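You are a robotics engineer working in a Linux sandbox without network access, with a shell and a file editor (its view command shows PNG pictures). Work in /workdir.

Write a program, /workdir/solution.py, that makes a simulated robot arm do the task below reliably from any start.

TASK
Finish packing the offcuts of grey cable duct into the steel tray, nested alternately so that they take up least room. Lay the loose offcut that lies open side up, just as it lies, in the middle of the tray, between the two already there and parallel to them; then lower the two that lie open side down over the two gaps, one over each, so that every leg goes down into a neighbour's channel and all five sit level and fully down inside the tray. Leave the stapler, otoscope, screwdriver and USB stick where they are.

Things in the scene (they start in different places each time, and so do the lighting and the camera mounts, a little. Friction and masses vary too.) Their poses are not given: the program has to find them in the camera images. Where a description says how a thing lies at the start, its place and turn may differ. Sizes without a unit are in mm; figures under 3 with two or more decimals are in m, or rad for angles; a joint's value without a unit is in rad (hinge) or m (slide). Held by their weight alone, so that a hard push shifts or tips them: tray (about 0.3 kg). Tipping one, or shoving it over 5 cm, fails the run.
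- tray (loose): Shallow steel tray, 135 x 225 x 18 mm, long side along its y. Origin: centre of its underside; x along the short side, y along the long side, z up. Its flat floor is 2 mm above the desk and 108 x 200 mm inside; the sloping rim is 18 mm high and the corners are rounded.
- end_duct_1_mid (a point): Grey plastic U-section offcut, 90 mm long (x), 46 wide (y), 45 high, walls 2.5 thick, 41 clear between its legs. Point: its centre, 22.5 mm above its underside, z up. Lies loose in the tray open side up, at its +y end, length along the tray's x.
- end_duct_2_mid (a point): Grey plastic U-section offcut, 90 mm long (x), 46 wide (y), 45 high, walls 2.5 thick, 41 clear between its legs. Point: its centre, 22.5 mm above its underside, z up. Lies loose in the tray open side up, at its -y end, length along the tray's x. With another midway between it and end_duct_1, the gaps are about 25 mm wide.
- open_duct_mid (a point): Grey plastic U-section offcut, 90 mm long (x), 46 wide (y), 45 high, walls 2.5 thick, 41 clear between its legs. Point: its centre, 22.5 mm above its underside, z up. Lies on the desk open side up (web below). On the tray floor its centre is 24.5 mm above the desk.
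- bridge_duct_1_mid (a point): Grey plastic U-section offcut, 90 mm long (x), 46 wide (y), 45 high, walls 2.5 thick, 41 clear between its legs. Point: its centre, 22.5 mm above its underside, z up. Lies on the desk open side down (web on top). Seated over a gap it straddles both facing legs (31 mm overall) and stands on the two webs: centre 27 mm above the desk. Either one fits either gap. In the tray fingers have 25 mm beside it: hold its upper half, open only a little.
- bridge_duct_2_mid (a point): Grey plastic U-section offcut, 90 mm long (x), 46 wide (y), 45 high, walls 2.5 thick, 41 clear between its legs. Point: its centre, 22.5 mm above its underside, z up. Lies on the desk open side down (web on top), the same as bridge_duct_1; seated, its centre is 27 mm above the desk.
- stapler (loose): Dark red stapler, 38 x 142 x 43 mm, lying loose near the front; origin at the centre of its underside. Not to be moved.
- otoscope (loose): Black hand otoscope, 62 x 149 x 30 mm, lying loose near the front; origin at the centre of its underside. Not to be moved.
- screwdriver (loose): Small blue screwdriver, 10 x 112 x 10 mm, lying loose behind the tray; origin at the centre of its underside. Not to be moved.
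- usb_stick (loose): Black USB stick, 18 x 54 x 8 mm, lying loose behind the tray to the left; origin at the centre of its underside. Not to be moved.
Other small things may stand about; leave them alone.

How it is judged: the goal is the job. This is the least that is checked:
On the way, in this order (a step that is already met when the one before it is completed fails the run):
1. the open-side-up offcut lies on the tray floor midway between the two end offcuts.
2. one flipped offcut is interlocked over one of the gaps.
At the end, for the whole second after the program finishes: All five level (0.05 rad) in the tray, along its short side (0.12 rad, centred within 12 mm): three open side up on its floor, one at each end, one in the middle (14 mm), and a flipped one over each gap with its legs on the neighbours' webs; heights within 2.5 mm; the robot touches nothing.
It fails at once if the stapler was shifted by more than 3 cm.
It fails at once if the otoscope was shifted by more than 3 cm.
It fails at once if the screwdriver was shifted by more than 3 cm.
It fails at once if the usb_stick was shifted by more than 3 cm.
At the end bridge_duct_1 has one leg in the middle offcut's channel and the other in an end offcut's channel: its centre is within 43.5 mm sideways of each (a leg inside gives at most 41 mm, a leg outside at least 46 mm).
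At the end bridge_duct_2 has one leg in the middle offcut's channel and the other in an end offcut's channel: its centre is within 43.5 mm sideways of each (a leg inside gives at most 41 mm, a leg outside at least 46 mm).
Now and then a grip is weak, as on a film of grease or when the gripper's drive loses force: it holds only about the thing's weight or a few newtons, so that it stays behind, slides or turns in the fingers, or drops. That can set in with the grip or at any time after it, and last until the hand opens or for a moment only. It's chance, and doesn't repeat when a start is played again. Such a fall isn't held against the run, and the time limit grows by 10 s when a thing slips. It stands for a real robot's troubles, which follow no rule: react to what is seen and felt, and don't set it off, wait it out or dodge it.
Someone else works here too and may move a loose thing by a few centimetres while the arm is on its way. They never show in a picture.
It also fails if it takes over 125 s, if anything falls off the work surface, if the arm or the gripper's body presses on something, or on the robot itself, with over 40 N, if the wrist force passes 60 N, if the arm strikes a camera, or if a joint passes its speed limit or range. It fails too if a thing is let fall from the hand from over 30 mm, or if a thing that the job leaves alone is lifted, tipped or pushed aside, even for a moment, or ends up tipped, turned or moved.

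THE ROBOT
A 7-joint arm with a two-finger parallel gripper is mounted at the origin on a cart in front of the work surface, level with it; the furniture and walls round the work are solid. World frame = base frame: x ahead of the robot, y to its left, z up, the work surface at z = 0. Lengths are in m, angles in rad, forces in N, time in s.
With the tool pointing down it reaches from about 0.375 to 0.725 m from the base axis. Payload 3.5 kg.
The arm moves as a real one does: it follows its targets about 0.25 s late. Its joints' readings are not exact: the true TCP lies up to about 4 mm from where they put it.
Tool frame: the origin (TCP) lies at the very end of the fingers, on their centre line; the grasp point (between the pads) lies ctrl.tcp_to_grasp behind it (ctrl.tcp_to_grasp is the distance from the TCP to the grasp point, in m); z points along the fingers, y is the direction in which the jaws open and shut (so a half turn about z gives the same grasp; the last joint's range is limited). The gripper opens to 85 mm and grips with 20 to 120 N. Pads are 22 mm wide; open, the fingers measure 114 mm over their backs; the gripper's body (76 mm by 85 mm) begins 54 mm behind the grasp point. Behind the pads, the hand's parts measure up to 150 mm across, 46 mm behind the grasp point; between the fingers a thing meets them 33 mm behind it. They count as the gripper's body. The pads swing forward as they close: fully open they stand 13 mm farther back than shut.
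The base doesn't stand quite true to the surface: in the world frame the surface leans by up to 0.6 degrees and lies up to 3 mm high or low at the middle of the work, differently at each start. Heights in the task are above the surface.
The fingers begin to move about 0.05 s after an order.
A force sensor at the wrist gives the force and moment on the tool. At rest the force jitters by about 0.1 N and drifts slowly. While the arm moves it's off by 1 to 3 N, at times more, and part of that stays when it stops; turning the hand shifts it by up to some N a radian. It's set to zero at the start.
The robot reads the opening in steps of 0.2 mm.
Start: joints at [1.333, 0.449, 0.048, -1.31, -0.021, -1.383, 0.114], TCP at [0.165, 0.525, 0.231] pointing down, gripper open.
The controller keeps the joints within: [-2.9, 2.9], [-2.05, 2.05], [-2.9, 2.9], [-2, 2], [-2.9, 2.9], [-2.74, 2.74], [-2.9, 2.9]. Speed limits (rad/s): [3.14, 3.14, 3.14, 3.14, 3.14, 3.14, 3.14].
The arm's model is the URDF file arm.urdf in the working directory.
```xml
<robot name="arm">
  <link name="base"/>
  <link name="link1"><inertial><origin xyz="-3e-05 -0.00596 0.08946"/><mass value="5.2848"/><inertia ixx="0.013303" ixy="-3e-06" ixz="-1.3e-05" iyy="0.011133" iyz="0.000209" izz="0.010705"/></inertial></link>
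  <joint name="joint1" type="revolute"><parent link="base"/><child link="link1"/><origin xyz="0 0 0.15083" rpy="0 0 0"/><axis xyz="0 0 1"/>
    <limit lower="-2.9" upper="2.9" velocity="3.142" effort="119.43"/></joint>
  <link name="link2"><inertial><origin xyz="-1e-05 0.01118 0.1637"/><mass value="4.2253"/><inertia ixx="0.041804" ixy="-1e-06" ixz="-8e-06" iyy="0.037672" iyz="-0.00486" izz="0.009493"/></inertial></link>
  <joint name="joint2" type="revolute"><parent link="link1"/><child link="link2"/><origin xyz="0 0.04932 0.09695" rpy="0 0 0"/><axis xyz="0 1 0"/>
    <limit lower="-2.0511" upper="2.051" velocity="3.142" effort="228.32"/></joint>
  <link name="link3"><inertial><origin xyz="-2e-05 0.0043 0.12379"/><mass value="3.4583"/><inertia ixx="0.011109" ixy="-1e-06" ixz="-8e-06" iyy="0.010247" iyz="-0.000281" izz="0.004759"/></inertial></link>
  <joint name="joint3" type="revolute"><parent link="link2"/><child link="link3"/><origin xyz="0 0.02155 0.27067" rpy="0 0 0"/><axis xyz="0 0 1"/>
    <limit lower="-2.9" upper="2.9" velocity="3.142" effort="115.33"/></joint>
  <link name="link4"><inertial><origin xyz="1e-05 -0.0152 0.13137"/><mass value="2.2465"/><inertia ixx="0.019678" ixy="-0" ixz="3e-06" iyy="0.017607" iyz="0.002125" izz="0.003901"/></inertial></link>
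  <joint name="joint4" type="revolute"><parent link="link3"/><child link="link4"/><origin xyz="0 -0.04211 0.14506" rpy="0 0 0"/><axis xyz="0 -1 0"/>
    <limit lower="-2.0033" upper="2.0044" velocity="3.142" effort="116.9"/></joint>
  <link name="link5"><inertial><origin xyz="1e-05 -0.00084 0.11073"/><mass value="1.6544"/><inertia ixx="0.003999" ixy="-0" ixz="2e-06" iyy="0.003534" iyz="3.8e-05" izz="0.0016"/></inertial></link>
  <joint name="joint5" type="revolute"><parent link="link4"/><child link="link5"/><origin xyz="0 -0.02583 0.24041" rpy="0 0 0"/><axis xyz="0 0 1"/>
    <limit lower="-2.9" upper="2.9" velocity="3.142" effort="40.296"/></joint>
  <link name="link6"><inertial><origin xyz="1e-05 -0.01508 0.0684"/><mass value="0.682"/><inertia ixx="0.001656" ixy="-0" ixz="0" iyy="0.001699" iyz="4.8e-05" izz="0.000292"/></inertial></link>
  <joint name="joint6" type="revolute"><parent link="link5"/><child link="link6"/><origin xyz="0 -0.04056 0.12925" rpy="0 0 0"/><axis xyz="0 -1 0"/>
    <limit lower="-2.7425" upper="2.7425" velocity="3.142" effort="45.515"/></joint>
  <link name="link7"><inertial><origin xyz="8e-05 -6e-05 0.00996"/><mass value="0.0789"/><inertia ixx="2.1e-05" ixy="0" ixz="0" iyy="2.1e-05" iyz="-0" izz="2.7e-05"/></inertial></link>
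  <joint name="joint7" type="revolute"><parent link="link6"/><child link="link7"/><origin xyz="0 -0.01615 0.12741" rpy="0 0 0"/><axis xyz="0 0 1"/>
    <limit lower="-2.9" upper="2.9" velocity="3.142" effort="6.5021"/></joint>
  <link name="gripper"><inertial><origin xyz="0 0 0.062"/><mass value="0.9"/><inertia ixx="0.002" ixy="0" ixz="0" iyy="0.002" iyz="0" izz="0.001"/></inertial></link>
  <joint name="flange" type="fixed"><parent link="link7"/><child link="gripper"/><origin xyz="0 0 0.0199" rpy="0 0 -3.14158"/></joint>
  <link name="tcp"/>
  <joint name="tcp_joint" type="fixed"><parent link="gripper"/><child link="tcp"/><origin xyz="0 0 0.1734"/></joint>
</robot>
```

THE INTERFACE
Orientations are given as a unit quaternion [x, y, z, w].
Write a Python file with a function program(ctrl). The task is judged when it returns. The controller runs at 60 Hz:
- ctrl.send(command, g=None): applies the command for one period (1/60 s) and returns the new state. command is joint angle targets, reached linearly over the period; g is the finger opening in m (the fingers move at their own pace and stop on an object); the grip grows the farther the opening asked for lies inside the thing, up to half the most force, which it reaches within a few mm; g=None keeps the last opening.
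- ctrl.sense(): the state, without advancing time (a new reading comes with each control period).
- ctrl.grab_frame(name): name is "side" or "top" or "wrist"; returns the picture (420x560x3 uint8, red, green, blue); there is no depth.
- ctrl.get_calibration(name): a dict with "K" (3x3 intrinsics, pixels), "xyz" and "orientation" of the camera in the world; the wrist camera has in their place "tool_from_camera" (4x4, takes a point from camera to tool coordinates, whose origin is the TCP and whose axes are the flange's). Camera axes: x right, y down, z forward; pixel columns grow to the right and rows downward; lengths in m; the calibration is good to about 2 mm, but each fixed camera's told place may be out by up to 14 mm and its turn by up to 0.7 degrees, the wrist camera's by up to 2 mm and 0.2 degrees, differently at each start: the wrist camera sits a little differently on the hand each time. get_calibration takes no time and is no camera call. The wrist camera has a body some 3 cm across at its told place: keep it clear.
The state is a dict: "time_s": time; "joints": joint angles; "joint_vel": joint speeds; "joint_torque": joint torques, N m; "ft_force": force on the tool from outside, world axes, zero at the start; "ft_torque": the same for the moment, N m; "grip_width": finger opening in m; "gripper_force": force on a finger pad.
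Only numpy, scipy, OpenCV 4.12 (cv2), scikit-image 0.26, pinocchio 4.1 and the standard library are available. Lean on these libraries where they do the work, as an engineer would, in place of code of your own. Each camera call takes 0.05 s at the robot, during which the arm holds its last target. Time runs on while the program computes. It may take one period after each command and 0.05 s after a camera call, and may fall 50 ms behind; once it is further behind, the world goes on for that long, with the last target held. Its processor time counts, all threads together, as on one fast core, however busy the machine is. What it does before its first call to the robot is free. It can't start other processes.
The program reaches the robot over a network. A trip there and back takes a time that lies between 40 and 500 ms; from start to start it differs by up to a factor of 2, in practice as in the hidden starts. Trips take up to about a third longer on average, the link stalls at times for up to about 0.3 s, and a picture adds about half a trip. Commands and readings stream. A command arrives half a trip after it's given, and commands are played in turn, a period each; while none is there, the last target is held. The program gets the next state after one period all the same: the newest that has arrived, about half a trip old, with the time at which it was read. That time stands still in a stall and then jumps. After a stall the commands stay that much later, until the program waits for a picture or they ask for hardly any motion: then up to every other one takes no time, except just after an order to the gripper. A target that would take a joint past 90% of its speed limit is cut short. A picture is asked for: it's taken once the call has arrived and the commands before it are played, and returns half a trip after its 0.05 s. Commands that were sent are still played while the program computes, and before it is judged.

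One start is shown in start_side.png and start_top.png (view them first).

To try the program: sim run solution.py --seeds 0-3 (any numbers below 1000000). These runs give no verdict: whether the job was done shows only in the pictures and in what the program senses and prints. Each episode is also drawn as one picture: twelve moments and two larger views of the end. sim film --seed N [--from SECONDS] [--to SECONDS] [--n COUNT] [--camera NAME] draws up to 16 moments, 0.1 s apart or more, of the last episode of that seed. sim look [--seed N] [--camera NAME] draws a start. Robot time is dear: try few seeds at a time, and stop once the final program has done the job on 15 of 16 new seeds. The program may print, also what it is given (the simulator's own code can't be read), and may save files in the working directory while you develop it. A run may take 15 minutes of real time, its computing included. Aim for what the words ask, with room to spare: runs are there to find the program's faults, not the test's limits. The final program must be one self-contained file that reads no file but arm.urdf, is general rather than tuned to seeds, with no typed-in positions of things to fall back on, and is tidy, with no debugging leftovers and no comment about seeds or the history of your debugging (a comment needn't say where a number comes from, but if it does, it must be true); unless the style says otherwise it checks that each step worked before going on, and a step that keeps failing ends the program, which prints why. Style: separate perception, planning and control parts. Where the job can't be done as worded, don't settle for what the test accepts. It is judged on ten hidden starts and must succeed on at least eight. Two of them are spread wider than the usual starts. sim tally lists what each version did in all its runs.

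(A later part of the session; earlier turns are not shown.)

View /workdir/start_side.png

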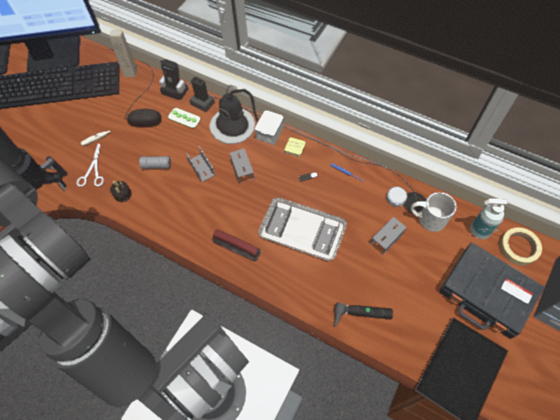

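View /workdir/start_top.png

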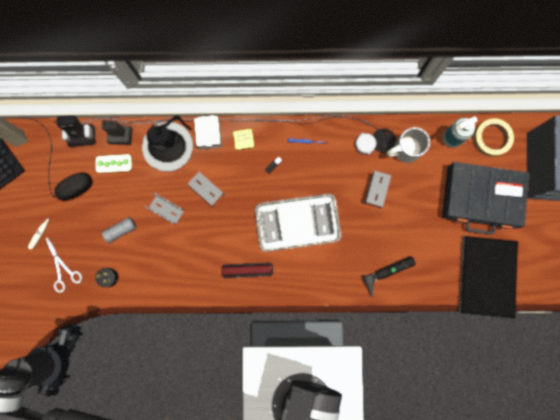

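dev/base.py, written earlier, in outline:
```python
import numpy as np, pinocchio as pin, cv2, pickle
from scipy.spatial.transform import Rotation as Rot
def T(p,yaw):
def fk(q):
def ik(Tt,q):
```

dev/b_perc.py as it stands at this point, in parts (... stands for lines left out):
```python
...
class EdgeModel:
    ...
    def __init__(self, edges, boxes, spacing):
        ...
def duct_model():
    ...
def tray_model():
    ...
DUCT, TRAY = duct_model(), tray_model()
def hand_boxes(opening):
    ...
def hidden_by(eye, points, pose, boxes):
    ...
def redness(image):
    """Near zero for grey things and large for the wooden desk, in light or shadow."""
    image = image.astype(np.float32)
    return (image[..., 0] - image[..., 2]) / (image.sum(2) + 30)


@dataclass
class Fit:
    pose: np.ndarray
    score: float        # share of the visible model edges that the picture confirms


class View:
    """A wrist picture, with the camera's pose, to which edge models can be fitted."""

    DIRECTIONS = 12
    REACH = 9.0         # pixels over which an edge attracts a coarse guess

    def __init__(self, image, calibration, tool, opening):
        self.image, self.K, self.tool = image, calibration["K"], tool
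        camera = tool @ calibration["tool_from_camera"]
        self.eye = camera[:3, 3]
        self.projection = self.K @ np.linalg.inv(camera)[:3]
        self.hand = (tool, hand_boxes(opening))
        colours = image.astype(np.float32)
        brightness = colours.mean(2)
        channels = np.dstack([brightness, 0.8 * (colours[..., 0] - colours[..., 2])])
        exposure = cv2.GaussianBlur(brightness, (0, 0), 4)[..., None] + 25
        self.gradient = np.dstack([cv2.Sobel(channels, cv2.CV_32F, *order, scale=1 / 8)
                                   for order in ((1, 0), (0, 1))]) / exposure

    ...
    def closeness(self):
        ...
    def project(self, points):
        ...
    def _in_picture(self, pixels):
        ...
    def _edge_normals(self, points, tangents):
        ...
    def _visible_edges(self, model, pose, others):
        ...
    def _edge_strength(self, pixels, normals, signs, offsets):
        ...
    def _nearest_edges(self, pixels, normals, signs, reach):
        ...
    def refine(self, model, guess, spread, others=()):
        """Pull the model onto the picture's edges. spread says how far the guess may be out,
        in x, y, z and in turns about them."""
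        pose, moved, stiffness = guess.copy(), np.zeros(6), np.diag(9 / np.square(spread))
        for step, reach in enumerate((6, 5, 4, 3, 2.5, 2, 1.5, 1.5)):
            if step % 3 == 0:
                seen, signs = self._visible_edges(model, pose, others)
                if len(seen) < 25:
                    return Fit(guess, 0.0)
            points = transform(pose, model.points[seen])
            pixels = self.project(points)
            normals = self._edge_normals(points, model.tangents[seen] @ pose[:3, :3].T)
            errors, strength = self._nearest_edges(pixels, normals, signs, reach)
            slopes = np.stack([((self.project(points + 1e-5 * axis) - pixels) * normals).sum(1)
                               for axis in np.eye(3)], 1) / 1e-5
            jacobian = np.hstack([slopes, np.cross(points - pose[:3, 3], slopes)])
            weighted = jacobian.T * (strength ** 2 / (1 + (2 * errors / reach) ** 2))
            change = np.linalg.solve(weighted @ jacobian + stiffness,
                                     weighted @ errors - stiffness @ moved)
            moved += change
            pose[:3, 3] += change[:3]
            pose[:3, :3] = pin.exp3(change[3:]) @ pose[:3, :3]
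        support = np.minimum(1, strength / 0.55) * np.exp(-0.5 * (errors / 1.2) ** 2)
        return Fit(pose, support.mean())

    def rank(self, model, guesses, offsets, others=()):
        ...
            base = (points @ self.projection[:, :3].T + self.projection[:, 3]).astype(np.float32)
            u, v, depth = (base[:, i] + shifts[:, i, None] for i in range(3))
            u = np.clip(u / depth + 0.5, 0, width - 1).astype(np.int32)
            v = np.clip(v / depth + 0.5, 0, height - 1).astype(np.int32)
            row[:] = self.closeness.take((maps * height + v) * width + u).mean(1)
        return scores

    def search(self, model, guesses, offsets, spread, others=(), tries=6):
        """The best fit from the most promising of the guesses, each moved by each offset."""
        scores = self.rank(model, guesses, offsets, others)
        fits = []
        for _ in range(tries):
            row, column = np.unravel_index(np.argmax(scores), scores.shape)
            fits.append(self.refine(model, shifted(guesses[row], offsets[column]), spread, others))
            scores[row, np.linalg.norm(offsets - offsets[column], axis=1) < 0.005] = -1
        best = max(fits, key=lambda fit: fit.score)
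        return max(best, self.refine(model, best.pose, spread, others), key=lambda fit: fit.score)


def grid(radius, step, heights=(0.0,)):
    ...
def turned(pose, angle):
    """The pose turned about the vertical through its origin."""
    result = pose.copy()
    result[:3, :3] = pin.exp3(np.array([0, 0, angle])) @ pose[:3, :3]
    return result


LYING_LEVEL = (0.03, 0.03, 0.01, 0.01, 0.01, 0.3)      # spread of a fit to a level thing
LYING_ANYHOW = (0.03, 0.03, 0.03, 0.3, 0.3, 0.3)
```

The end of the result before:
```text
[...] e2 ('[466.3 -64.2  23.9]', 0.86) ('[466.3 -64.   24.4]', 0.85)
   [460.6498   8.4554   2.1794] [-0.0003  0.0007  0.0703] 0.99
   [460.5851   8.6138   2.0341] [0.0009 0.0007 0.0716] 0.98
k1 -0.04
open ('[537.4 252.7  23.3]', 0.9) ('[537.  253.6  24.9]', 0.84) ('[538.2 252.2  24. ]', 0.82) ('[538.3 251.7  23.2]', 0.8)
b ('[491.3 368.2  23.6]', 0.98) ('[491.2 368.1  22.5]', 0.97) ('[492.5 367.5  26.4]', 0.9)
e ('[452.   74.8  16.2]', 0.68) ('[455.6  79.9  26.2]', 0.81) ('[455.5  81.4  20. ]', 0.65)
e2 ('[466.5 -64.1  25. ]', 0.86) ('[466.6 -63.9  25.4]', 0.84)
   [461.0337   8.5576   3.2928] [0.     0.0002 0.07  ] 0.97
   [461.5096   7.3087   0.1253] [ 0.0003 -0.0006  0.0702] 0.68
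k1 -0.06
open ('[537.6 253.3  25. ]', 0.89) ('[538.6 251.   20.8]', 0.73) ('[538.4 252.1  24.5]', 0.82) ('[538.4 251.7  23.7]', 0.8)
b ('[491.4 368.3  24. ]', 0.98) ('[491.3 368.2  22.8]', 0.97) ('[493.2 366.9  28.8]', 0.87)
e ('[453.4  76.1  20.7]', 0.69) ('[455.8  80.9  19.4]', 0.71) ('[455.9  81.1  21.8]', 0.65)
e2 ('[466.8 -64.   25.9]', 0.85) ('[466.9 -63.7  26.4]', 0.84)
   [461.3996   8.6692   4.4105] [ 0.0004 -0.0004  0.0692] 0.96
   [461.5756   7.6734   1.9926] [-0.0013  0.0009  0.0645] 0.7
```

```bash
cd /workdir; python -c "
import pickle
for f in ('p0','d_277952'):
    c=pickle.load(open('dev/%s.pkl'%f,'rb'))[0]; print(c['top'],c['side'])"
mkdir -p dev/looks; for s in $(seq 0 23); do for cam in top side; do p=$(sim look --seed $s --camera $cam | awk '{print $2}'); cp $p dev/looks/${cam}_$s.png; done; done; ls dev/looks | wc -l
```

```text
{'K': array([[534.86571355,   0.        , 277.9527946 ],
       [  0.        , 534.86571355, 205.21477161],
       [  0.        ,   0.        ,   1.        ]]), 'xyz': array([0.34166786, 0.06776454, 1.49749032]), 'orientation': array([-0.70452317,  0.70686558, -0.04316054,  0.04610132])} {'K': array([[477.97143479,   0.        , 287.27280525],
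       [  0.        , 477.97143479, 202.43384797],
       [  0.        ,   0.        ,   1.        ]]), 'xyz': array([-0.04483488, -0.24047297,  1.21385208]), 'orientation': array([ 0.82011302, -0.51985156,  0.11786485, -0.20803094])}
{'K': array([[534.86571355,   0.        , 277.9527946 ],
       [  0.        , 534.86571355, 205.21477161],
       [  0.        ,   0.        ,   1.        ]]), 'xyz': array([0.3438041 , 0.06808187, 1.48095747]), 'orientation': array([-0.69234897,  0.71895437, -0.04574707,  0.04080112])} {'K': array([[477.97143479,   0.        , 287.27280525],
       [  0.        , 477.97143479, 202.43384797],
       [  0.        ,   0.        ,   1.        ]]), 'xyz': array([-0.03129646, -0.22884653,  1.24437275]), 'orientation': array([ 0.82734875, -0.50998689,  0.12470084, -0.19964245])}
48
```

```bash
cd /workdir; cat > dev/c_survey.py <<'E'

class DeskMap:
    """A fixed camera's picture resampled onto a level plane, for finding things roughly."""

    CELL = 0.0025
    FAR, LEFT, SHAPE = 0.80, 0.65, (220, 520)

    def __init__(self, image, calibration, level):
        rotation = Rotation.from_quat(calibration["orientation"]).as_matrix()
        plane = np.array([[0, -self.CELL, self.FAR], [-self.CELL, 0, self.LEFT], [0, 0, level]])
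        plane[:, 2] -= calibration["xyz"]
        picture = cv2.warpPerspective(image, calibration["K"] @ rotation.T @ plane, self.SHAPE[::-1],
                                      flags=cv2.INTER_LINEAR | cv2.WARP_INVERSE_MAP)
        self.blue = picture[..., 2].astype(np.float32)
        self.grey = np.clip((0.22 - redness(picture)) / 0.12, 0, 1) * np.clip(self.blue / 50 - 0.5, 0, 1)
        rows, columns = np.indices(self.SHAPE)
        self.x, self.y = self.FAR - self.CELL * rows, self.LEFT - self.CELL * columns
        self.within_reach = abs(np.hypot(self.x, self.y) - 0.55) < 0.21

    def _rectangle(self, yaw, length, width, size, along=0.0):
        """A size x size template of a rectangle with soft edges."""
        x, y = self.CELL * (size // 2 - np.indices((size, size)))
        u, v = x * np.cos(yaw) + y * np.sin(yaw) - along, y * np.cos(yaw) - x * np.sin(yaw)
        inside = np.minimum(length / 2 - abs(u), width / 2 - abs(v))
        return np.clip(inside / self.CELL + 0.5, 0, 1).astype(np.float32)

    def _stand_out(self, yaw, length, width):
        """How well a grey rectangle on a wooden ground matches at each place."""
        size = int(np.hypot(length + 0.03, width + 0.03) / self.CELL) | 1
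        inside = self._rectangle(yaw, length - 0.003, width - 0.003, size)
        ring = (self._rectangle(yaw, length + 0.026, width + 0.026, size)
                - self._rectangle(yaw, length + 0.010, width + 0.010, size))
        return cv2.filter2D(self.grey, -1, inside / inside.sum() - 0.7 * ring / ring.sum())

    def _slots(self, yaw):
        """How much darker than the face around them an offcut's two slots would be at each place."""
        face = self._rectangle(yaw, LENGTH - 0.01, 0.024, 41)
        contrasts = []
        for along in (-SLOT_CENTRE, SLOT_CENTRE):
            slot = self._rectangle(yaw, SLOT_LENGTH, SLOT_WIDTH, 41, along)
            around = face * self._rectangle(yaw, SLOT_LENGTH, 0.024, 41, along) * (1 - slot)
            contrasts.append(cv2.filter2D(np.log(self.blue + 20), -1,
                                          around / around.sum() - slot / slot.sum()))
        return cv2.dilate(np.minimum(*contrasts), np.ones((3, 3)))

    def find_tray(self):
        yaws = np.linspace(-np.pi / 2, np.pi / 2, 36, endpoint=False)
        scores = np.array([self._stand_out(yaw, TRAY_WIDTH, TRAY_LENGTH) for yaw in yaws])
        turn, *cell = np.unravel_index(np.argmax(scores * self.within_reach), scores.shape)
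        cell = tuple(cell)
        return Fit(make_pose((self.x[cell], self.y[cell], 0), yaws[turn]), scores[turn][cell])

    def find_offcuts(self):
        """Places where an offcut may lie on the desk, likeliest first."""
        yaws = np.linspace(-np.pi / 2, np.pi / 2, 24, endpoint=False)
        scores = np.array([self._stand_out(yaw, LENGTH, WIDTH) + np.clip(self._slots(yaw), 0, 0.2)
                           for yaw in yaws])
        best, turns = scores.max(0) * self.within_reach, scores.argmax(0)
        found = []
        while best.max() > 0.7 and len(found) < 6:
            cell = np.unravel_index(np.argmax(best), best.shape)
            centre = (self.x[cell], self.y[cell], HEIGHT / 2)
            found.append(Fit(make_pose(centre, yaws[turns[cell]]), best[cell]))
            best[np.hypot(self.x - centre[0], self.y - centre[1]) < WIDTH] = 0
        return found

    def flatness(self, pose):
        """How evenly bright an offcut near the pose looks: high for a web on top."""
        near = np.hypot(self.x - pose[0, 3], self.y - pose[1, 3]) < 0.045
        face = self._rectangle(yaw_of(pose), LENGTH - 0.008, WIDTH - 0.006, 41)
        face *= 1 - self._rectangle(yaw_of(pose), LENGTH, 0.012, 41)
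        mean, square = (cv2.filter2D(self.blue ** power, -1, face / face.sum()) for power in (1, 2))
        return np.max((self.grey * mean / np.sqrt(np.maximum(square - mean ** 2, 1)))[near])

E
cat dev/a_head.py dev/b_perc.py dev/c_survey.py > dev/S.py
cat > dev/t5.py <<'E'
exec(open('dev/t2.py').read().split('for (tag')[0])
out=[]
for s in range(24):
    top=cv2.imread(f'dev/looks/top_{s}.png')[...,::-1].copy();side=cv2.imread(f'dev/looks/side_{s}.png')[...,::-1].copy()
    t=time.time();M=DeskMap(top,c['top'],.03);M2=DeskMap(side,c['side'],.045)
    tr=M.find_tray();D=M.find_offcuts()
    print(s,round(time.time()-t,2),round(tr.score,2),[(round(float(d.score),2),round(float(M.flatness(d.pose)),1),round(float(M2.flatness(d.pose)),1)) for d in D])
    im=cv2.cvtColor(M.blue.astype('u1'),8)
    for i,d in enumerate(D+[tr]):
        P=transform(d.pose,np.array([[-.045,0,0],[.045,0,0]]));px=[(int((.65-p[1])/.0025),int((.8-p[0])/.0025)) for p in P]
        cv2.line(im,*px,(0,0,255));cv2.putText(im,str(i),px[0],0,.5,(0,255,0))
    out.append(im)
viz.tile(out,4)
E
OMP_NUM_THREADS=1 python dev/t5.py
```

View /workdir/m.png

```text
0 3.7 0.98 [(1.2, 27.6, 25.4), (1.19, 21.6, 60.6), (1.15, 6.9, 4.4), (0.88, 6.9, 4.7), (0.83, 3.6, 5.0), (0.83, 8.4, 5.3)]
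1 2.3 0.98 [(1.19, 30.1, 60.8), (1.19, 26.6, 30.7), (1.17, 4.9, 8.8), (0.87, 5.3, 6.8), (0.82, 3.7, 5.6), (0.75, 6.0, 5.1)]
2 1.9 0.97 [(1.2, 27.0, 62.4), (1.19, 24.0, 30.9), (1.12, 4.2, 10.0), (0.83, 4.9, 3.5), (0.78, 4.8, 3.3), (0.78, 4.7, 6.4)]
3 2.18 0.96 [(1.2, 27.1, 58.6), (1.19, 8.6, 8.2), (1.19, 25.6, 45.2), (0.85, 14.7, 9.5), (0.82, 3.5, 4.8), (0.74, 23.5, 5.3)]
4 3.07 0.97 [(1.2, 29.7, 31.5), (1.2, 28.7, 41.4), (1.18, 4.5, 13.1), (0.82, 3.5, 4.7), (0.79, 12.1, 7.6), (0.78, 19.0, 5.4)]
5 2.1 0.94 [(1.19, 25.3, 56.2), (1.18, 24.8, 42.2), (1.15, 3.7, 6.3), (0.88, 13.5, 203.0), (0.81, 2.5, 2.4), (0.78, 13.7, 4.6)]
6 3.4 0.97 [(1.2, 30.2, 52.0), (1.2, 20.9, 33.8), (1.16, 5.4, 6.1), (0.82, 13.8, 4.0), (0.8, 3.2, 4.4), (0.77, 23.7, 241.2)]
7 2.79 0.97 [(1.2, 34.2, 72.3), (1.12, 4.2, 9.9), (1.1, 33.9, 41.0), (0.87, 7.7, 24.0), (0.84, 3.6, 4.4), (0.82, 11.7, 4.9)]
8 2.24 0.94 [(1.2, 34.5, 52.9), (1.19, 27.4, 56.4), (1.19, 6.3, 7.4), (0.87, 17.5, 34.3), (0.85, 15.2, 5.5), (0.8, 2.7, 3.3)]
9 3.15 0.96 [(1.2, 20.9, 32.3), (1.2, 28.5, 65.3), (0.95, 2.7, 20.7), (0.87, 13.2, 11.2), (0.79, 2.7, 4.5), (0.78, 3.1, 4.2)]
10 2.58 0.95 [(1.19, 24.0, 57.9), (1.18, 23.3, 72.7), (1.11, 3.4, 4.8), (0.88, 6.5, 107.8), (0.78, 4.0, 6.9), (0.77, 2.9, 4.2)]
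11 2.73 0.99 [(1.19, 32.7, 76.0), (1.17, 23.8, 43.9), (1.14, 6.0, 9.1), (0.79, 2.8, 3.9), (0.78, 4.5, 4.7), (0.77, 4.0, 4.4)]
12 2.88 0.96 [(1.2, 27.3, 45.5), (1.19, 20.3, 26.1), (1.17, 5.6, 10.7), (0.85, 9.5, 18.8), (0.8, 3.2, 4.4), (0.79, 2.5, 3.1)]
13 2.71 0.97 [(1.2, 30.3, 58.9), (1.19, 20.5, 24.5), (1.13, 7.4, 4.5), (0.87, 10.9, 4.1), (0.82, 3.8, 4.7), (0.82, 13.3, 4.6)]
14 2.21 0.97 [(1.2, 25.0, 68.5), (1.2, 22.9, 37.9), (1.19, 6.3, 9.8), (0.87, 7.7, 9.0), (0.81, 3.8, 6.6), (0.8, 2.7, 4.0)]
15 3.09 0.98 [(1.19, 37.1, 50.2), (1.19, 37.2, 40.4), (1.11, 4.1, 5.6), (0.85, 20.8, 3.9), (0.84, 14.6, 5.0), (0.79, 3.6, 4.6)]
16 2.82 0.95 [(1.2, 27.1, 42.7), (1.2, 29.5, 39.0), (1.14, 5.8, 5.0), (0.88, 9.6, 8.2), (0.81, 3.2, 4.7), (0.8, 11.0, 6.0)]
17 2.44 0.97 [(1.19, 23.6, 19.3), (1.19, 37.2, 37.3), (1.08, 3.7, 14.2), (0.82, 7.3, 8.7), (0.8, 15.3, 5.5), (0.77, 2.9, 4.2)]
18 2.83 0.93 [(1.19, 22.5, 28.6), (1.18, 21.5, 37.8), (1.17, 7.0, 4.0), (0.87, 13.5, 4.8), (0.79, 3.5, 5.2), (0.78, 3.6, 4.1)]
19 3.47 0.94 [(1.18, 22.5, 51.2), (1.18, 25.6, 69.6), (0.97, 3.0, 3.1), (0.88, 6.7, 113.1), (0.8, 2.4, 4.8), (0.77, 3.6, 5.8)]
20 2.35 0.98 [(1.19, 31.1, 83.3), (1.18, 27.2, 76.7), (1.09, 4.2, 5.9), (0.85, 3.6, 2.8), (0.81, 4.4, 5.0), (0.79, 4.8, 8.4)]
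21 2.64 0.97 [(1.2, 22.7, 27.7), (1.2, 25.5, 46.5), (1.18, 9.5, 4.6), (0.87, 7.7, 159.0), (0.81, 2.7, 4.0), (0.78, 3.5, 4.5)]
22 3.05 0.94 [(1.2, 21.0, 41.2), (1.2, 23.0, 45.7), (1.07, 3.9, 4.8), (0.87, 9.2, 5.0), (0.83, 11.6, 10.3), (0.8, 3.1, 4.4)]
23 2.67 0.96 [(1.19, 23.0, 55.0), (1.18, 24.4, 45.2), (1.11, 8.8, 9.3), (0.83, 6.7, 9.9), (0.8, 4.4, 6.4), (0.79, 3.2, 4.6)]
```

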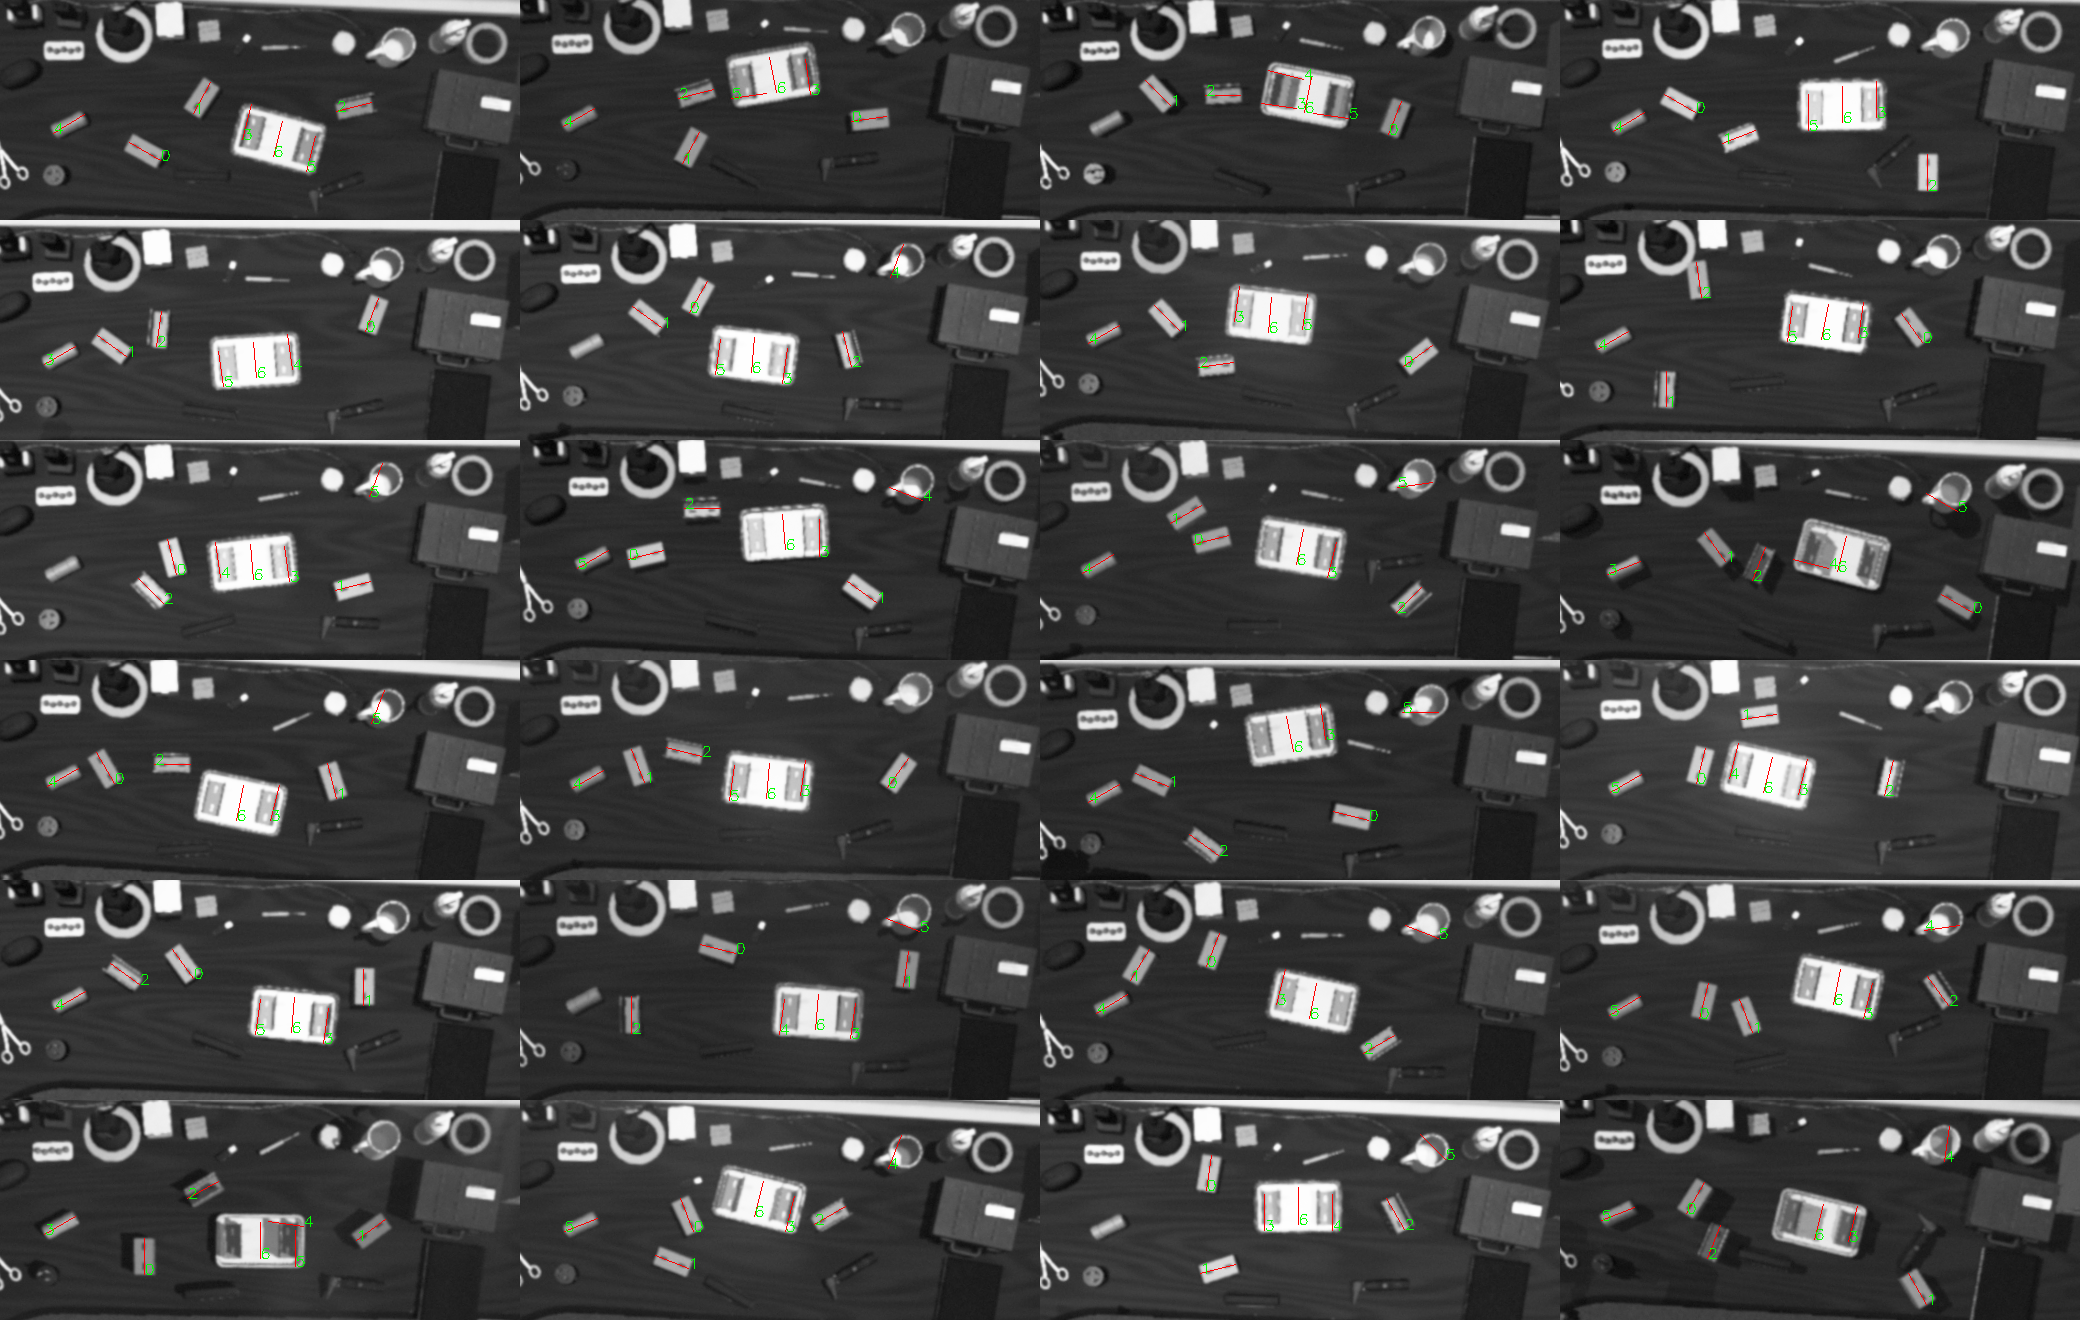

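```bash
cd /workdir; cat > dev/k2.py <<'E'
import sys;sys.path.insert(0,'dev')
from base import *
from scipy.optimize import least_squares
np.set_printoptions(precision=3,suppress=True)
lim=np.array([2.9,2.05,2.9,1.98,2.9,2.74,2.9])
for r in (.43,.41,.40,.39,.38,.37,.36):
  for q3 in (-.5,.5):
    Tt=T([r,0,.023],0)
    def res(q):
        M=fk(q); return np.r_[1000*(M[:3,3]-Tt.translation),300*pin.log3(Tt.rotation@M[:3,:3].T),.05*q[2]]
    s=least_squares(res,[0,.4,q3,-1.9,0,-.7,0],bounds=(-lim,lim)); print(r,s.x,np.linalg.norm(s.fun[:6]).round(2))
import time,cv2
a=np.random.rand(220,520).astype('f4')
for k in (21,41,57,121):
    K=np.random.rand(k,k).astype('f4');t=time.time();cv2.filter2D(a,-1,K);t1=time.time();cv2.matchTemplate(a,K,cv2.TM_CCORR);print(k,t1-t,time.time()-t1)
print(cv2.getNumThreads())
E
python dev/k2.py
```

```text
0.43 [ 0.125  0.455 -0.    -1.966  0.    -0.721  0.125] 0.0
0.43 [ 0.125  0.455  0.    -1.966 -0.    -0.721  0.125] 0.0
0.41 [ 0.267  0.464 -0.169 -1.98   0.116 -0.707  0.027] 0.0
0.41 [ 0.267  0.464 -0.169 -1.98   0.116 -0.707  0.027] 0.0
0.4 [ 0.358  0.481 -0.279 -1.98   0.198 -0.706 -0.042] 0.0
0.4 [ 0.358  0.481 -0.279 -1.98   0.198 -0.706 -0.042] 0.0
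0.39 [ 0.447  0.505 -0.389 -1.98   0.286 -0.71  -0.117] 0.0
0.39 [ 0.447  0.505 -0.389 -1.98   0.286 -0.71  -0.117] 0.0
0.38 [ 0.535  0.535 -0.501 -1.98   0.381 -0.719 -0.198] 0.0
0.38 [ 0.535  0.535 -0.501 -1.98   0.381 -0.719 -0.198] 0.0
0.37 [ 0.62   0.575 -0.614 -1.98   0.487 -0.735 -0.288] 0.0
0.37 [ 0.62   0.575 -0.614 -1.98   0.487 -0.735 -0.288] 0.0
0.36 [ 0.702  0.628 -0.732 -1.98   0.604 -0.763 -0.39 ] 0.0
0.36 [ 0.702  0.628 -0.732 -1.98   0.604 -0.763 -0.39 ] 0.0
21 0.03522944450378418 0.0071256160736083984
41 0.021049022674560547 0.001317739486694336
57 0.027414321899414062 0.0014832019805908203
121 0.03488421440124512 0.003075838088989258
4
```

```bash
cd /workdir; python - <<'E'
s=open('dev/b_perc.py').read()
s=s.replace('''        self.image, self.K, self.tool = image, calibration["K"], tool
''','''        K = calibration["K"]
        image = cv2.undistort(image, K, np.array([self.BARREL, 0, 0, 0]))
        self.image, self.tool = image, tool
''').replace("self.projection = self.K @","self.projection = K @")
s=s.replace('''    DIRECTIONS = 12
''','''    BARREL = -0.02      # radial lens distortion, which the calibration leaves out
    DIRECTIONS = 12
''')
s=s.replace('''        in x, y, z and in turns about them."""
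        pose, moved, stiffness = guess.copy(), np.zeros(6), np.diag(9 / np.square(spread))
''','''        along its own x, y, z and in turns about them."""
        axes = np.kron(np.eye(2), guess[:3, :3])
        pose, moved, stiffness = guess.copy(), np.zeros(6), axes * (9 / np.square(spread)) @ axes.T
''')
a=s.index("        best = max(fits, key");b=s.index("def grid(")
s=s[:a]+'''        best = max(fits, key=lambda fit: fit.score).pose
        # Thin walls give close parallel edges, so restart from a wall's thickness away.
        sight = (best[:3, 3] - self.eye) / np.linalg.norm(best[:3, 3] - self.eye)
        for nudge in (0 * sight, 0.004 * sight, -0.004 * sight, WALL * best[:3, 1], -WALL * best[:3, 1]):
            fits.append(self.refine(model, shifted(best, nudge), spread, others))
        return max(fits, key=lambda fit: fit.score)


'''+s[b:]
s=s.replace("others=(), tries=6","others=(), tries=4")
s=s[:s.index("LYING_LEVEL =")]
s+='''# How far a guess may be out, as View.refine takes it.
LYING_LEVEL = (0.03, 0.03, 0.01, 0.01, 0.01, 0.3)
LYING_ANYHOW = (0.03, 0.03, 0.03, 0.3, 0.3, 0.3)
IN_FINGERS = (0.02, 0.004, 0.02, 0.01, 0.1, 0.02)
GOOD_FIT = 0.68


def find_tray(view, guess, others):
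    """The tray's pose, or None. It is sought farther afield if it is not at the guess."""
    fit = view.refine(TRAY, guess, LYING_LEVEL, others)
    if fit.score < 0.85:
        guesses = [turned(guess, angle) for angle in np.linspace(-0.3, 0.3, 13)]
        fit = view.search(TRAY, guesses, grid(0.06, 0.004), LYING_LEVEL, others)
    return fit.pose if fit.score > GOOD_FIT else None


def find_near(view, guess, others):
    """The best fit of a level offcut within about a centimetre of the guess."""
    guesses = [turned(guess, angle) for angle in (-0.06, 0, 0.06)]
    return view.search(DUCT, guesses, grid(0.010, 0.002), LYING_LEVEL, others, tries=3)


def find_level(view, guess, others):
    """The best fit of a level offcut, the same way up as the guess, within a hand's breadth."""
    guesses = [turned(guess, angle) for angle in np.linspace(-0.5, 0.5, 11)]
    return view.search(DUCT, guesses, grid(0.06, 0.004), LYING_LEVEL, others)


def find_fallen(view, guess, desk, others):
    """The best fit of an offcut that fell near the guess and may lean on things or have rolled."""
    x, y, yaw = guess[0, 3], guess[1, 3], yaw_of(guess)
    roll = OPEN_UP if guess[2, 2] > 0 else OPEN_DOWN
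    centre, fits = (x, y, desk + HEIGHT / 2), []
    all_round = np.linspace(-np.pi / 2, np.pi / 2, 24, endpoint=False)
    level = [make_pose(centre, yaw + turn, roll) for turn in all_round]
    leaning = [make_pose(centre, yaw + turn, roll + sideways, lengthways)
               for turn in np.linspace(-0.45, 0.45, 7) for lengthways in (-0.4, -0.2, 0, 0.2, 0.4)
               for sideways in (-0.6, -0.3, 0, 0.3, 0.6)]
    rolled = [make_pose(centre, yaw + turn, roll + over)
              for turn in all_round for over in (-np.pi / 2, np.pi / 2, np.pi)]
    for guesses, heights, tries in ((level, (0.002,), 5), (rolled, (0.002,), 8),
                                    (leaning, (0.008, 0.022, 0.045), 16)):
        offsets = grid(0.07 if len(heights) == 1 else 0.05, 0.005, heights)
        fits.append(view.search(DUCT, guesses, offsets, LYING_ANYHOW, others, tries))
        if fits[-1].score > 0.8:
            break
    return max(fits, key=lambda fit: fit.score)


def find_in_hand(view, expected):
    """The best fit of the held offcut, which may have slid or turned between the pads."""
    fit = view.refine(DUCT, view.tool @ expected, IN_FINGERS)
    if fit.score > 0.85:
        return fit
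    guesses = [view.tool @ make_pose((0, 0, 0), pitch=turn) @ expected
               for turn in (-0.3, -0.15, 0, 0.15, 0.3)]
    slides = np.array(list(itertools.product(np.arange(-6, 7) * 0.002, (-0.002, 0, 0.002),
                                             np.arange(-2, 8) * 0.003)))
    wider = view.search(DUCT, guesses, slides @ view.tool[:3, :3].T, IN_FINGERS)
    return max(fit, wider, key=lambda fit: fit.score)

'''
open('dev/b_perc.py','w').write(s)

s=open('dev/c_survey.py').read()
s=s.replace('''class DeskMap:
    """A fixed camera's''','''def correlate(image, template):
    margin = template.shape[0] // 2
    return cv2.matchTemplate(np.pad(image, margin, "edge"), template, cv2.TM_CCORR)


class DeskMap:
    """The top camera's''')
s=s.replace("cv2.filter2D(self.grey, -1, ","correlate(self.grey, ").replace('''cv2.filter2D(np.log(self.blue + 20), -1,
                                          around''',"correlate(shade, around").replace("cv2.filter2D(self.blue ** power, -1, ","correlate(self.blue ** power, ")
s=s.replace("        contrasts = []\n","        shade, contrasts = np.log(self.blue + 20), []\n")
s=s.replace("calibration, level):","calibration):").replace("[0, 0, level]","[0, 0, self.LEVEL]").replace("    CELL = 0.0025\n","    CELL, LEVEL = 0.0025, 0.03\n")
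s=s.replace("near = np.hypot(self.x - pose[0, 3], self.y - pose[1, 3]) < 0.045","near = np.hypot(self.x - pose[0, 3], self.y - pose[1, 3]) < 0.012")
s=s.replace("def find_offcuts(self):","def find_offcuts(self, tray):").replace('''        found = []
''','''        across, along = transform(np.linalg.inv(tray), np.dstack([self.x, self.y, 0 * self.x])).T[:2]
        best[(abs(across.T) < TRAY_WIDTH / 2) & (abs(along.T) < TRAY_LENGTH / 2)] = 0
        found = []
''').replace("len(found) < 6","len(found) < 5").replace("found.append(Fit(make_pose(centre, yaws[turns[cell]]), best[cell]))","found.append(make_pose(centre, yaws[turns[cell]]))")
open('dev/c_survey.py','w').write(s)
E
cat > dev/d_plan.py <<'E'

# ------------------------------------------------------------------------------ planning

# The row in the tray has five places. Even ones are open side up and odd ones bridge them.
ENDS, MIDDLE, GAPS = (-2, 2), 0, (-1, 1)
GRASP_DEPTH = 0.022         # of the TCP below the offcut's top
OPENING = 0.056             # around an offcut that is to be picked up
RELEASE_OPENING = 0.052
SQUEEZE = 0.040
CARRY_CLEARANCE = 0.070     # from the desk to the underside of a carried offcut


class Setback(Exception):
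    """A step did not work, and may be tried again."""


class Slipped(Setback):
    """The offcut is no longer held."""


def roll_for(place):
    return OPEN_DOWN if place in GAPS else OPEN_UP


def seat_for(place, tray, row):
    """Where an offcut belongs: an end one by the tray, any other between its neighbours."""
    if place in ENDS:
        return tray @ make_pose((0, place * PITCH / 2, TRAY_FLOOR + HEIGHT / 2))
    neighbours = [row[other] for other in (ENDS if place == MIDDLE else (place - 1, place + 1))]
    centre = np.mean([pose[:3, 3] for pose in neighbours], 0) + (0, 0, WALL if place in GAPS else 0)
    turn = np.mean([wrap_half_turn(yaw_of(pose) - yaw_of(tray)) for pose in neighbours])
    return make_pose(centre, yaw_of(tray) + turn, roll_for(place))


def is_seated(pose, seat):
    along, across, height = abs(transform(np.linalg.inv(seat), pose[:3, 3]))
    return (along < 0.009 and across < 0.008 and height < 0.005 and tilt_of(pose) < 0.05
            and pose[2, 2] * seat[2, 2] > 0 and abs(wrap_half_turn(yaw_of(pose) - yaw_of(seat))) < 0.09)


def headed(pose, heading):
    """The same offcut, with its x axis pointing the way that is nearer to the heading."""
    if np.cos(yaw_of(pose) - heading) >= 0:
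        return pose
    return pose @ make_pose((0, 0, 0), np.pi)


def grasp_for(pose):
    """The tool pose that holds an offcut across its width, by its upper half."""
    downwards = pose @ make_pose((0, 0, 0), roll=np.pi if pose[2, 2] > 0 else 0)
    return downwards @ make_pose((0, 0, GRASP_DEPTH - HEIGHT / 2))


def viewpoint(pose, height, setback):
    """A tool pose above a thing, drawn back so that the fingers hide little of it."""
    return make_pose((*pose[:2, 3], height), yaw_of(pose), np.pi) @ make_pose((-setback, 0, 0))


class Kinematics:
    """The arm's model. Joint 3 is the spare one: it stays at zero unless the elbow is folded."""

    LIMITS = np.array([2.9, 2.05, 2.9, 2.0, 2.9, 2.74, 2.9]) - 0.02
    FOLDED_ELBOW = -1.96
    JOINT_SPEED = 1.6

    def __init__(self):
        self.model = pin.buildModelFromUrdf("arm.urdf")
        self.data, self.tcp = self.model.createData(), self.model.getFrameId("tcp")

    def forward(self, joints):
        pin.framesForwardKinematics(self.model, self.data, joints)
        return self.data.oMf[self.tcp].homogeneous

    def _solve(self, pose, joints, fixed, value):
        joints = joints.copy()
        for _ in range(30):
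            now = self.forward(joints)
            error = np.concatenate([pose[:3, 3] - now[:3, 3], pin.log3(pose[:3, :3] @ now[:3, :3].T),
                                    [value - joints[fixed]]])
            if abs(error).max() < 1e-5:
                return joints
            jacobian = pin.computeFrameJacobian(self.model, self.data, joints, self.tcp,
                                                pin.LOCAL_WORLD_ALIGNED)
            step = np.linalg.solve(np.vstack([jacobian, np.eye(7)[fixed]]), error)
            joints += step * min(1.0, 0.2 / abs(step).max())
        raise Setback("a pose is out of reach")

    def inverse(self, pose, near):
        joints = self._solve(pose, near, 2, 0.0)
        if joints[3] < self.FOLDED_ELBOW:
            joints = self._solve(pose, joints, 3, self.FOLDED_ELBOW)
        if (abs(joints) > self.LIMITS).any():
            raise Setback("a pose is beyond a joint's range")
        return joints

    def path(self, joints, goal, speed, steady=False):
        """Joint targets, one for each period, that take the tool round the base to the goal.
        The tool's speed rises and falls smoothly to the given peak, or is steady."""
        def coordinates(pose):
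            x, y, z = pose[:3, 3]
            roll, pitch, yaw = pin.rpy.matrixToRpy(pose[:3, :3].copy())
            return np.array([np.hypot(x, y), np.arctan2(y, x), z, yaw, roll % (2 * np.pi), pitch])

        start = self.forward(joints)
        length = np.linalg.norm(goal[:3, 3] - start[:3, 3])
        count = 3 + int(length / 0.015)
        knots = [joints]
        for radius, bearing, z, *angles in np.linspace(coordinates(start), coordinates(goal), count)[1:]:
            pose = make_pose((radius * np.cos(bearing), radius * np.sin(bearing), z), *angles)
            knots.append(self.inverse(pose, knots[-1]))
        sweep = abs(np.diff(knots, axis=0)).max() * (count - 1)
        duration = max(length / speed, sweep / self.JOINT_SPEED)
        if not steady:
            duration = max(1.875 * duration, 0.25 + 2 * np.sqrt(length))
        share = np.linspace(0, 1, int(duration * RATE) + 2)[1:]
        if not steady:
            share = share ** 3 * (10 - 15 * share + 6 * share ** 2)
        return CubicSpline(np.linspace(0, 1, count), knots)(share)

E
cat > dev/e_ctrl.py <<'E'

# ------------------------------------------------------------------------------- control

class Arm:
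    """Streams motions to the robot while watching the wrist force and the grip."""

    BUMP_FORCE, TOUCH_FORCE = 10.0, 3.5

    def __init__(self, ctrl, kinematics):
        self.ctrl, self.kinematics = ctrl, kinematics
        self.calibration = ctrl.get_calibration("wrist")
        self.state = ctrl.sense()
        self.target = np.array(self.state["joints"])
        self.holding = False

    @property
    def pose(self):
        """The tool pose last asked for."""
        return self.kinematics.forward(self.target)

    @property
    def measured_pose(self):
        return self.kinematics.forward(np.array(self.state["joints"]))

    def _send(self, target, opening=None):
        self.target = target
        self.state = self.ctrl.send(target, opening)
        if self.holding and self.state["grip_width"] < (WIDTH + SQUEEZE) / 2:
            self.holding = False
            self.lost_at = self.measured_pose
            self._brake()
            raise Slipped("the offcut slipped from the fingers")

    def _brake(self):
        """Take the target back, quickly, to where the arm was last known to be."""
        joints = np.array(self.state["joints"])
        count = 6 + int(abs(joints - self.target).max() * RATE / 0.8)
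        for target in np.linspace(self.target, joints, count)[1:]:
            self.target = target
            self.state = self.ctrl.send(target)

    def hold(self, seconds):
        for _ in range(round(seconds * RATE)):
            self._send(self.target)

    def _arrival(self):
        """The last target, repeated until the readings show that the arm has got there."""
        for _ in range(2 * RATE):
            if np.linalg.norm(self.measured_pose[:3, 3] - self.pose[:3, 3]) < 0.0007:
                return
            yield self.target

    def _follow(self, targets, limit):
        """Play the targets. Stop and return False if the force changes by more than the limit."""
        before = np.array(self.state["ft_force"])
        for target in targets:
            self._send(target)
            if np.linalg.norm(self.state["ft_force"] - before) > limit:
                self._brake()
                return False
        return True

    def move(self, goal, speed=0.45, wait=False):
        targets = self.kinematics.path(self.target, goal, speed)
        if not self._follow(itertools.chain(targets, self._arrival() if wait else ()), self.BUMP_FORCE):
            raise Setback("the hand bumped into something")

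    def withdraw(self, height):
        """Back out along the fingers until the TCP is at the given height."""
        pose = self.pose
        if pose[2, 3] < height - 0.001:
            goal = pose @ make_pose((0, 0, (height - pose[2, 3]) / pose[2, 2]))
            self._follow(self.kinematics.path(self.target, goal, 0.15), np.inf)

    def feel_down(self, depth, speed):
        """Lower the tool steadily by up to depth. Return whether it touched something."""
        targets = self.kinematics.path(self.target, shifted(self.pose, (0, 0, -depth)), speed, steady=True)
        return not self._follow(itertools.chain(targets, self._arrival()), self.TOUCH_FORCE)

    def set_opening(self, opening, wait=True):
        self.holding = False
        self._send(self.target, opening)
        for _ in range(2 * RATE if wait else 0):
            if abs(self.state["grip_width"] - opening) < 0.002:
                break
            self._send(self.target)

    def grip(self):
        """Close the fingers and check that they hold something an offcut wide."""
        self._send(self.target, SQUEEZE)
        firm = 0
        for _ in range(2 * RATE):
            self._send(self.target)
            firm += self.state["gripper_force"] > 10
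            if firm > 10 or self.state["grip_width"] < SQUEEZE + 0.001:
                break
        if abs(self.state["grip_width"] - WIDTH) > 0.003:
            raise Setback("the fingers did not close on an offcut")
        self.holding = True

    def look(self):
        """A wrist picture taken with the arm at rest."""
        for _ in range(4):
            self.hold(0.4)
            image = self.ctrl.grab_frame("wrist")
            self.state = self.ctrl.sense()
            if abs(self.state["joints"] - self.target).max() < 0.004:
                break
        self._send(self.target)
        return View(image, self.calibration, self.measured_pose, self.state["grip_width"])

E
cat > dev/f_job.py <<'E'

# ------------------------------------------------------------------------------- the job

class GiveUp(Exception):
    """The job cannot go on."""


@dataclass(eq=False)
class Offcut:
    """An offcut that is not in its place yet."""
    pose: np.ndarray
    roll: float             # the way up that it belongs
    seen: bool = False      # by the wrist camera
    fallen: bool = False    # so it may lie any way


class Job:
    ATTEMPTS = 4

    def __init__(self, ctrl, kinematics):
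        self.ctrl, self.arm = ctrl, Arm(ctrl, kinematics)
        self.tray = None
        self.row = {}       # place in the tray -> pose of the offcut there
        self.loose = []

    @property
    def desk(self):
        return self.tray[2, 3]

    @property
    def travel_height(self):
        return self.desk + CARRY_CLEARANCE + HEIGHT - GRASP_DEPTH

    def report(self, text):
        print(f"{self.arm.state['time_s']:6.1f} s  {text}")

    def run(self):
        self.survey()
        failures = dict.fromkeys(range(-2, 3), 0)
        while (place := self.next_place()) is not None:
            try:
                self.fill(place)
                self.report(f"place {place} of the row is filled")
            except Setback as setback:
                self.report(f"place {place}: {setback}")
                failures[place] += 1
                self.arm.set_opening(OPENING)
                self.arm.withdraw(self.travel_height)
                if failures[place] == self.ATTEMPTS:
                    raise GiveUp(f"place {place} failed {self.ATTEMPTS} times, last because {setback}")
        self.report("all five offcuts are seated")

    def next_place(self):
        """The ends and the middle come first, then the gap nearer to the nearest flipped offcut."""
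        flipped = [offcut.pose for offcut in self.loose if offcut.roll == OPEN_DOWN]
        nearest = min(flipped, key=lambda pose: distance(pose, self.tray), default=self.tray)
        gaps = sorted(GAPS, key=lambda gap: distance(nearest, self.tray @ make_pose((0, gap * PITCH, 0))))
        return next((place for place in (*ENDS, MIDDLE, *gaps) if place not in self.row), None)

    def survey(self):
        """Find the tray and the loose offcuts from above, then look into the tray."""
        desk_map = DeskMap(self.ctrl.grab_frame("top"), self.ctrl.get_calibration("top"))
        tray = desk_map.find_tray()
        if tray.score < GOOD_FIT:
            raise GiveUp("the tray is not in the top picture")
        self.tray = tray.pose
        candidates = desk_map.find_offcuts(self.tray)
        if len(candidates) < 3:
            raise GiveUp("fewer than three loose offcuts are in the top picture")
        likely = sorted(candidates[:3], key=desk_map.flatness)
        self.loose = [Offcut(pose, roll) for pose, roll in zip(likely, (OPEN_UP, OPEN_DOWN, OPEN_DOWN))]
        self.arm.set_opening(OPENING, wait=False)
        self.row = {place: seat_for(place, self.tray, {}) for place in ENDS}
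        self.inspect_tray()

    def inspect_tray(self, checking=None):
        """Look into the tray with an empty hand and bring the row up to date."""
        for attempt in range(self.ATTEMPTS):
            self.arm.move(viewpoint(self.tray, self.desk + 0.115 + 0.02 * attempt, 0.03))
            view = self.arm.look()
            if self.update_row(view, [], checking):
                return
        raise GiveUp("the tray cannot be made out in the wrist camera")

    def update_row(self, view, held, checking=None):
        """Fit the tray and the offcuts in it. Those that have left their seats become loose."""
        tray = find_tray(view, self.tray, held + list(self.row.values()))
        if tray is None:
            return False
        motion = tray @ np.linalg.inv(self.tray)
        self.row = {place: motion @ pose for place, pose in self.row.items()}
        self.tray = tray
        for place in sorted(self.row, key=lambda place: place in GAPS):
            others = held + [pose for other, pose in self.row.items() if other != place]
            covered = place not in GAPS and any(gap in self.row for gap in (place - 1, place + 1))
            fit = find_near(view, self.row[place], others)
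            dprint('row', place, fit)
            if fit.score < GOOD_FIT and not covered:
                fit = find_level(view, self.row[place], others)
            if fit.score > GOOD_FIT:
                self.row[place] = fit.pose
            if held or covered:
                continue
            if fit.score < GOOD_FIT or not self.is_in_place(place):
                self.loose.append(Offcut(self.row.pop(place), roll_for(place), True, True))
        return True

    def is_in_place(self, place):
        needed = () if place in ENDS else ENDS if place == MIDDLE else (place - 1, place + 1)
        if any(other not in self.row for other in needed):
            return True
        return is_seated(self.row[place], seat_for(place, self.tray, self.row))

    def fill(self, place):
        offcut = self.find_offcut(place)
        if offcut.fallen and is_seated(offcut.pose, seat_for(place, self.tray, self.row)):
            self.row[place] = offcut.pose
        else:
            try:
                in_hand = self.pick(offcut)
                self.row[place] = self.put(place, in_hand)
            except Setback as setback:
                tool = self.arm.lost_at if isinstance(setback, Slipped) else self.arm.pose
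                if offcut.in_hand is not None:
                    offcut.pose, offcut.fallen = tool @ offcut.in_hand, True
                raise
        self.loose.remove(offcut)
        self.inspect_tray()
        if place not in self.row:
            raise Setback("the offcut is not seated")

E
echo
```

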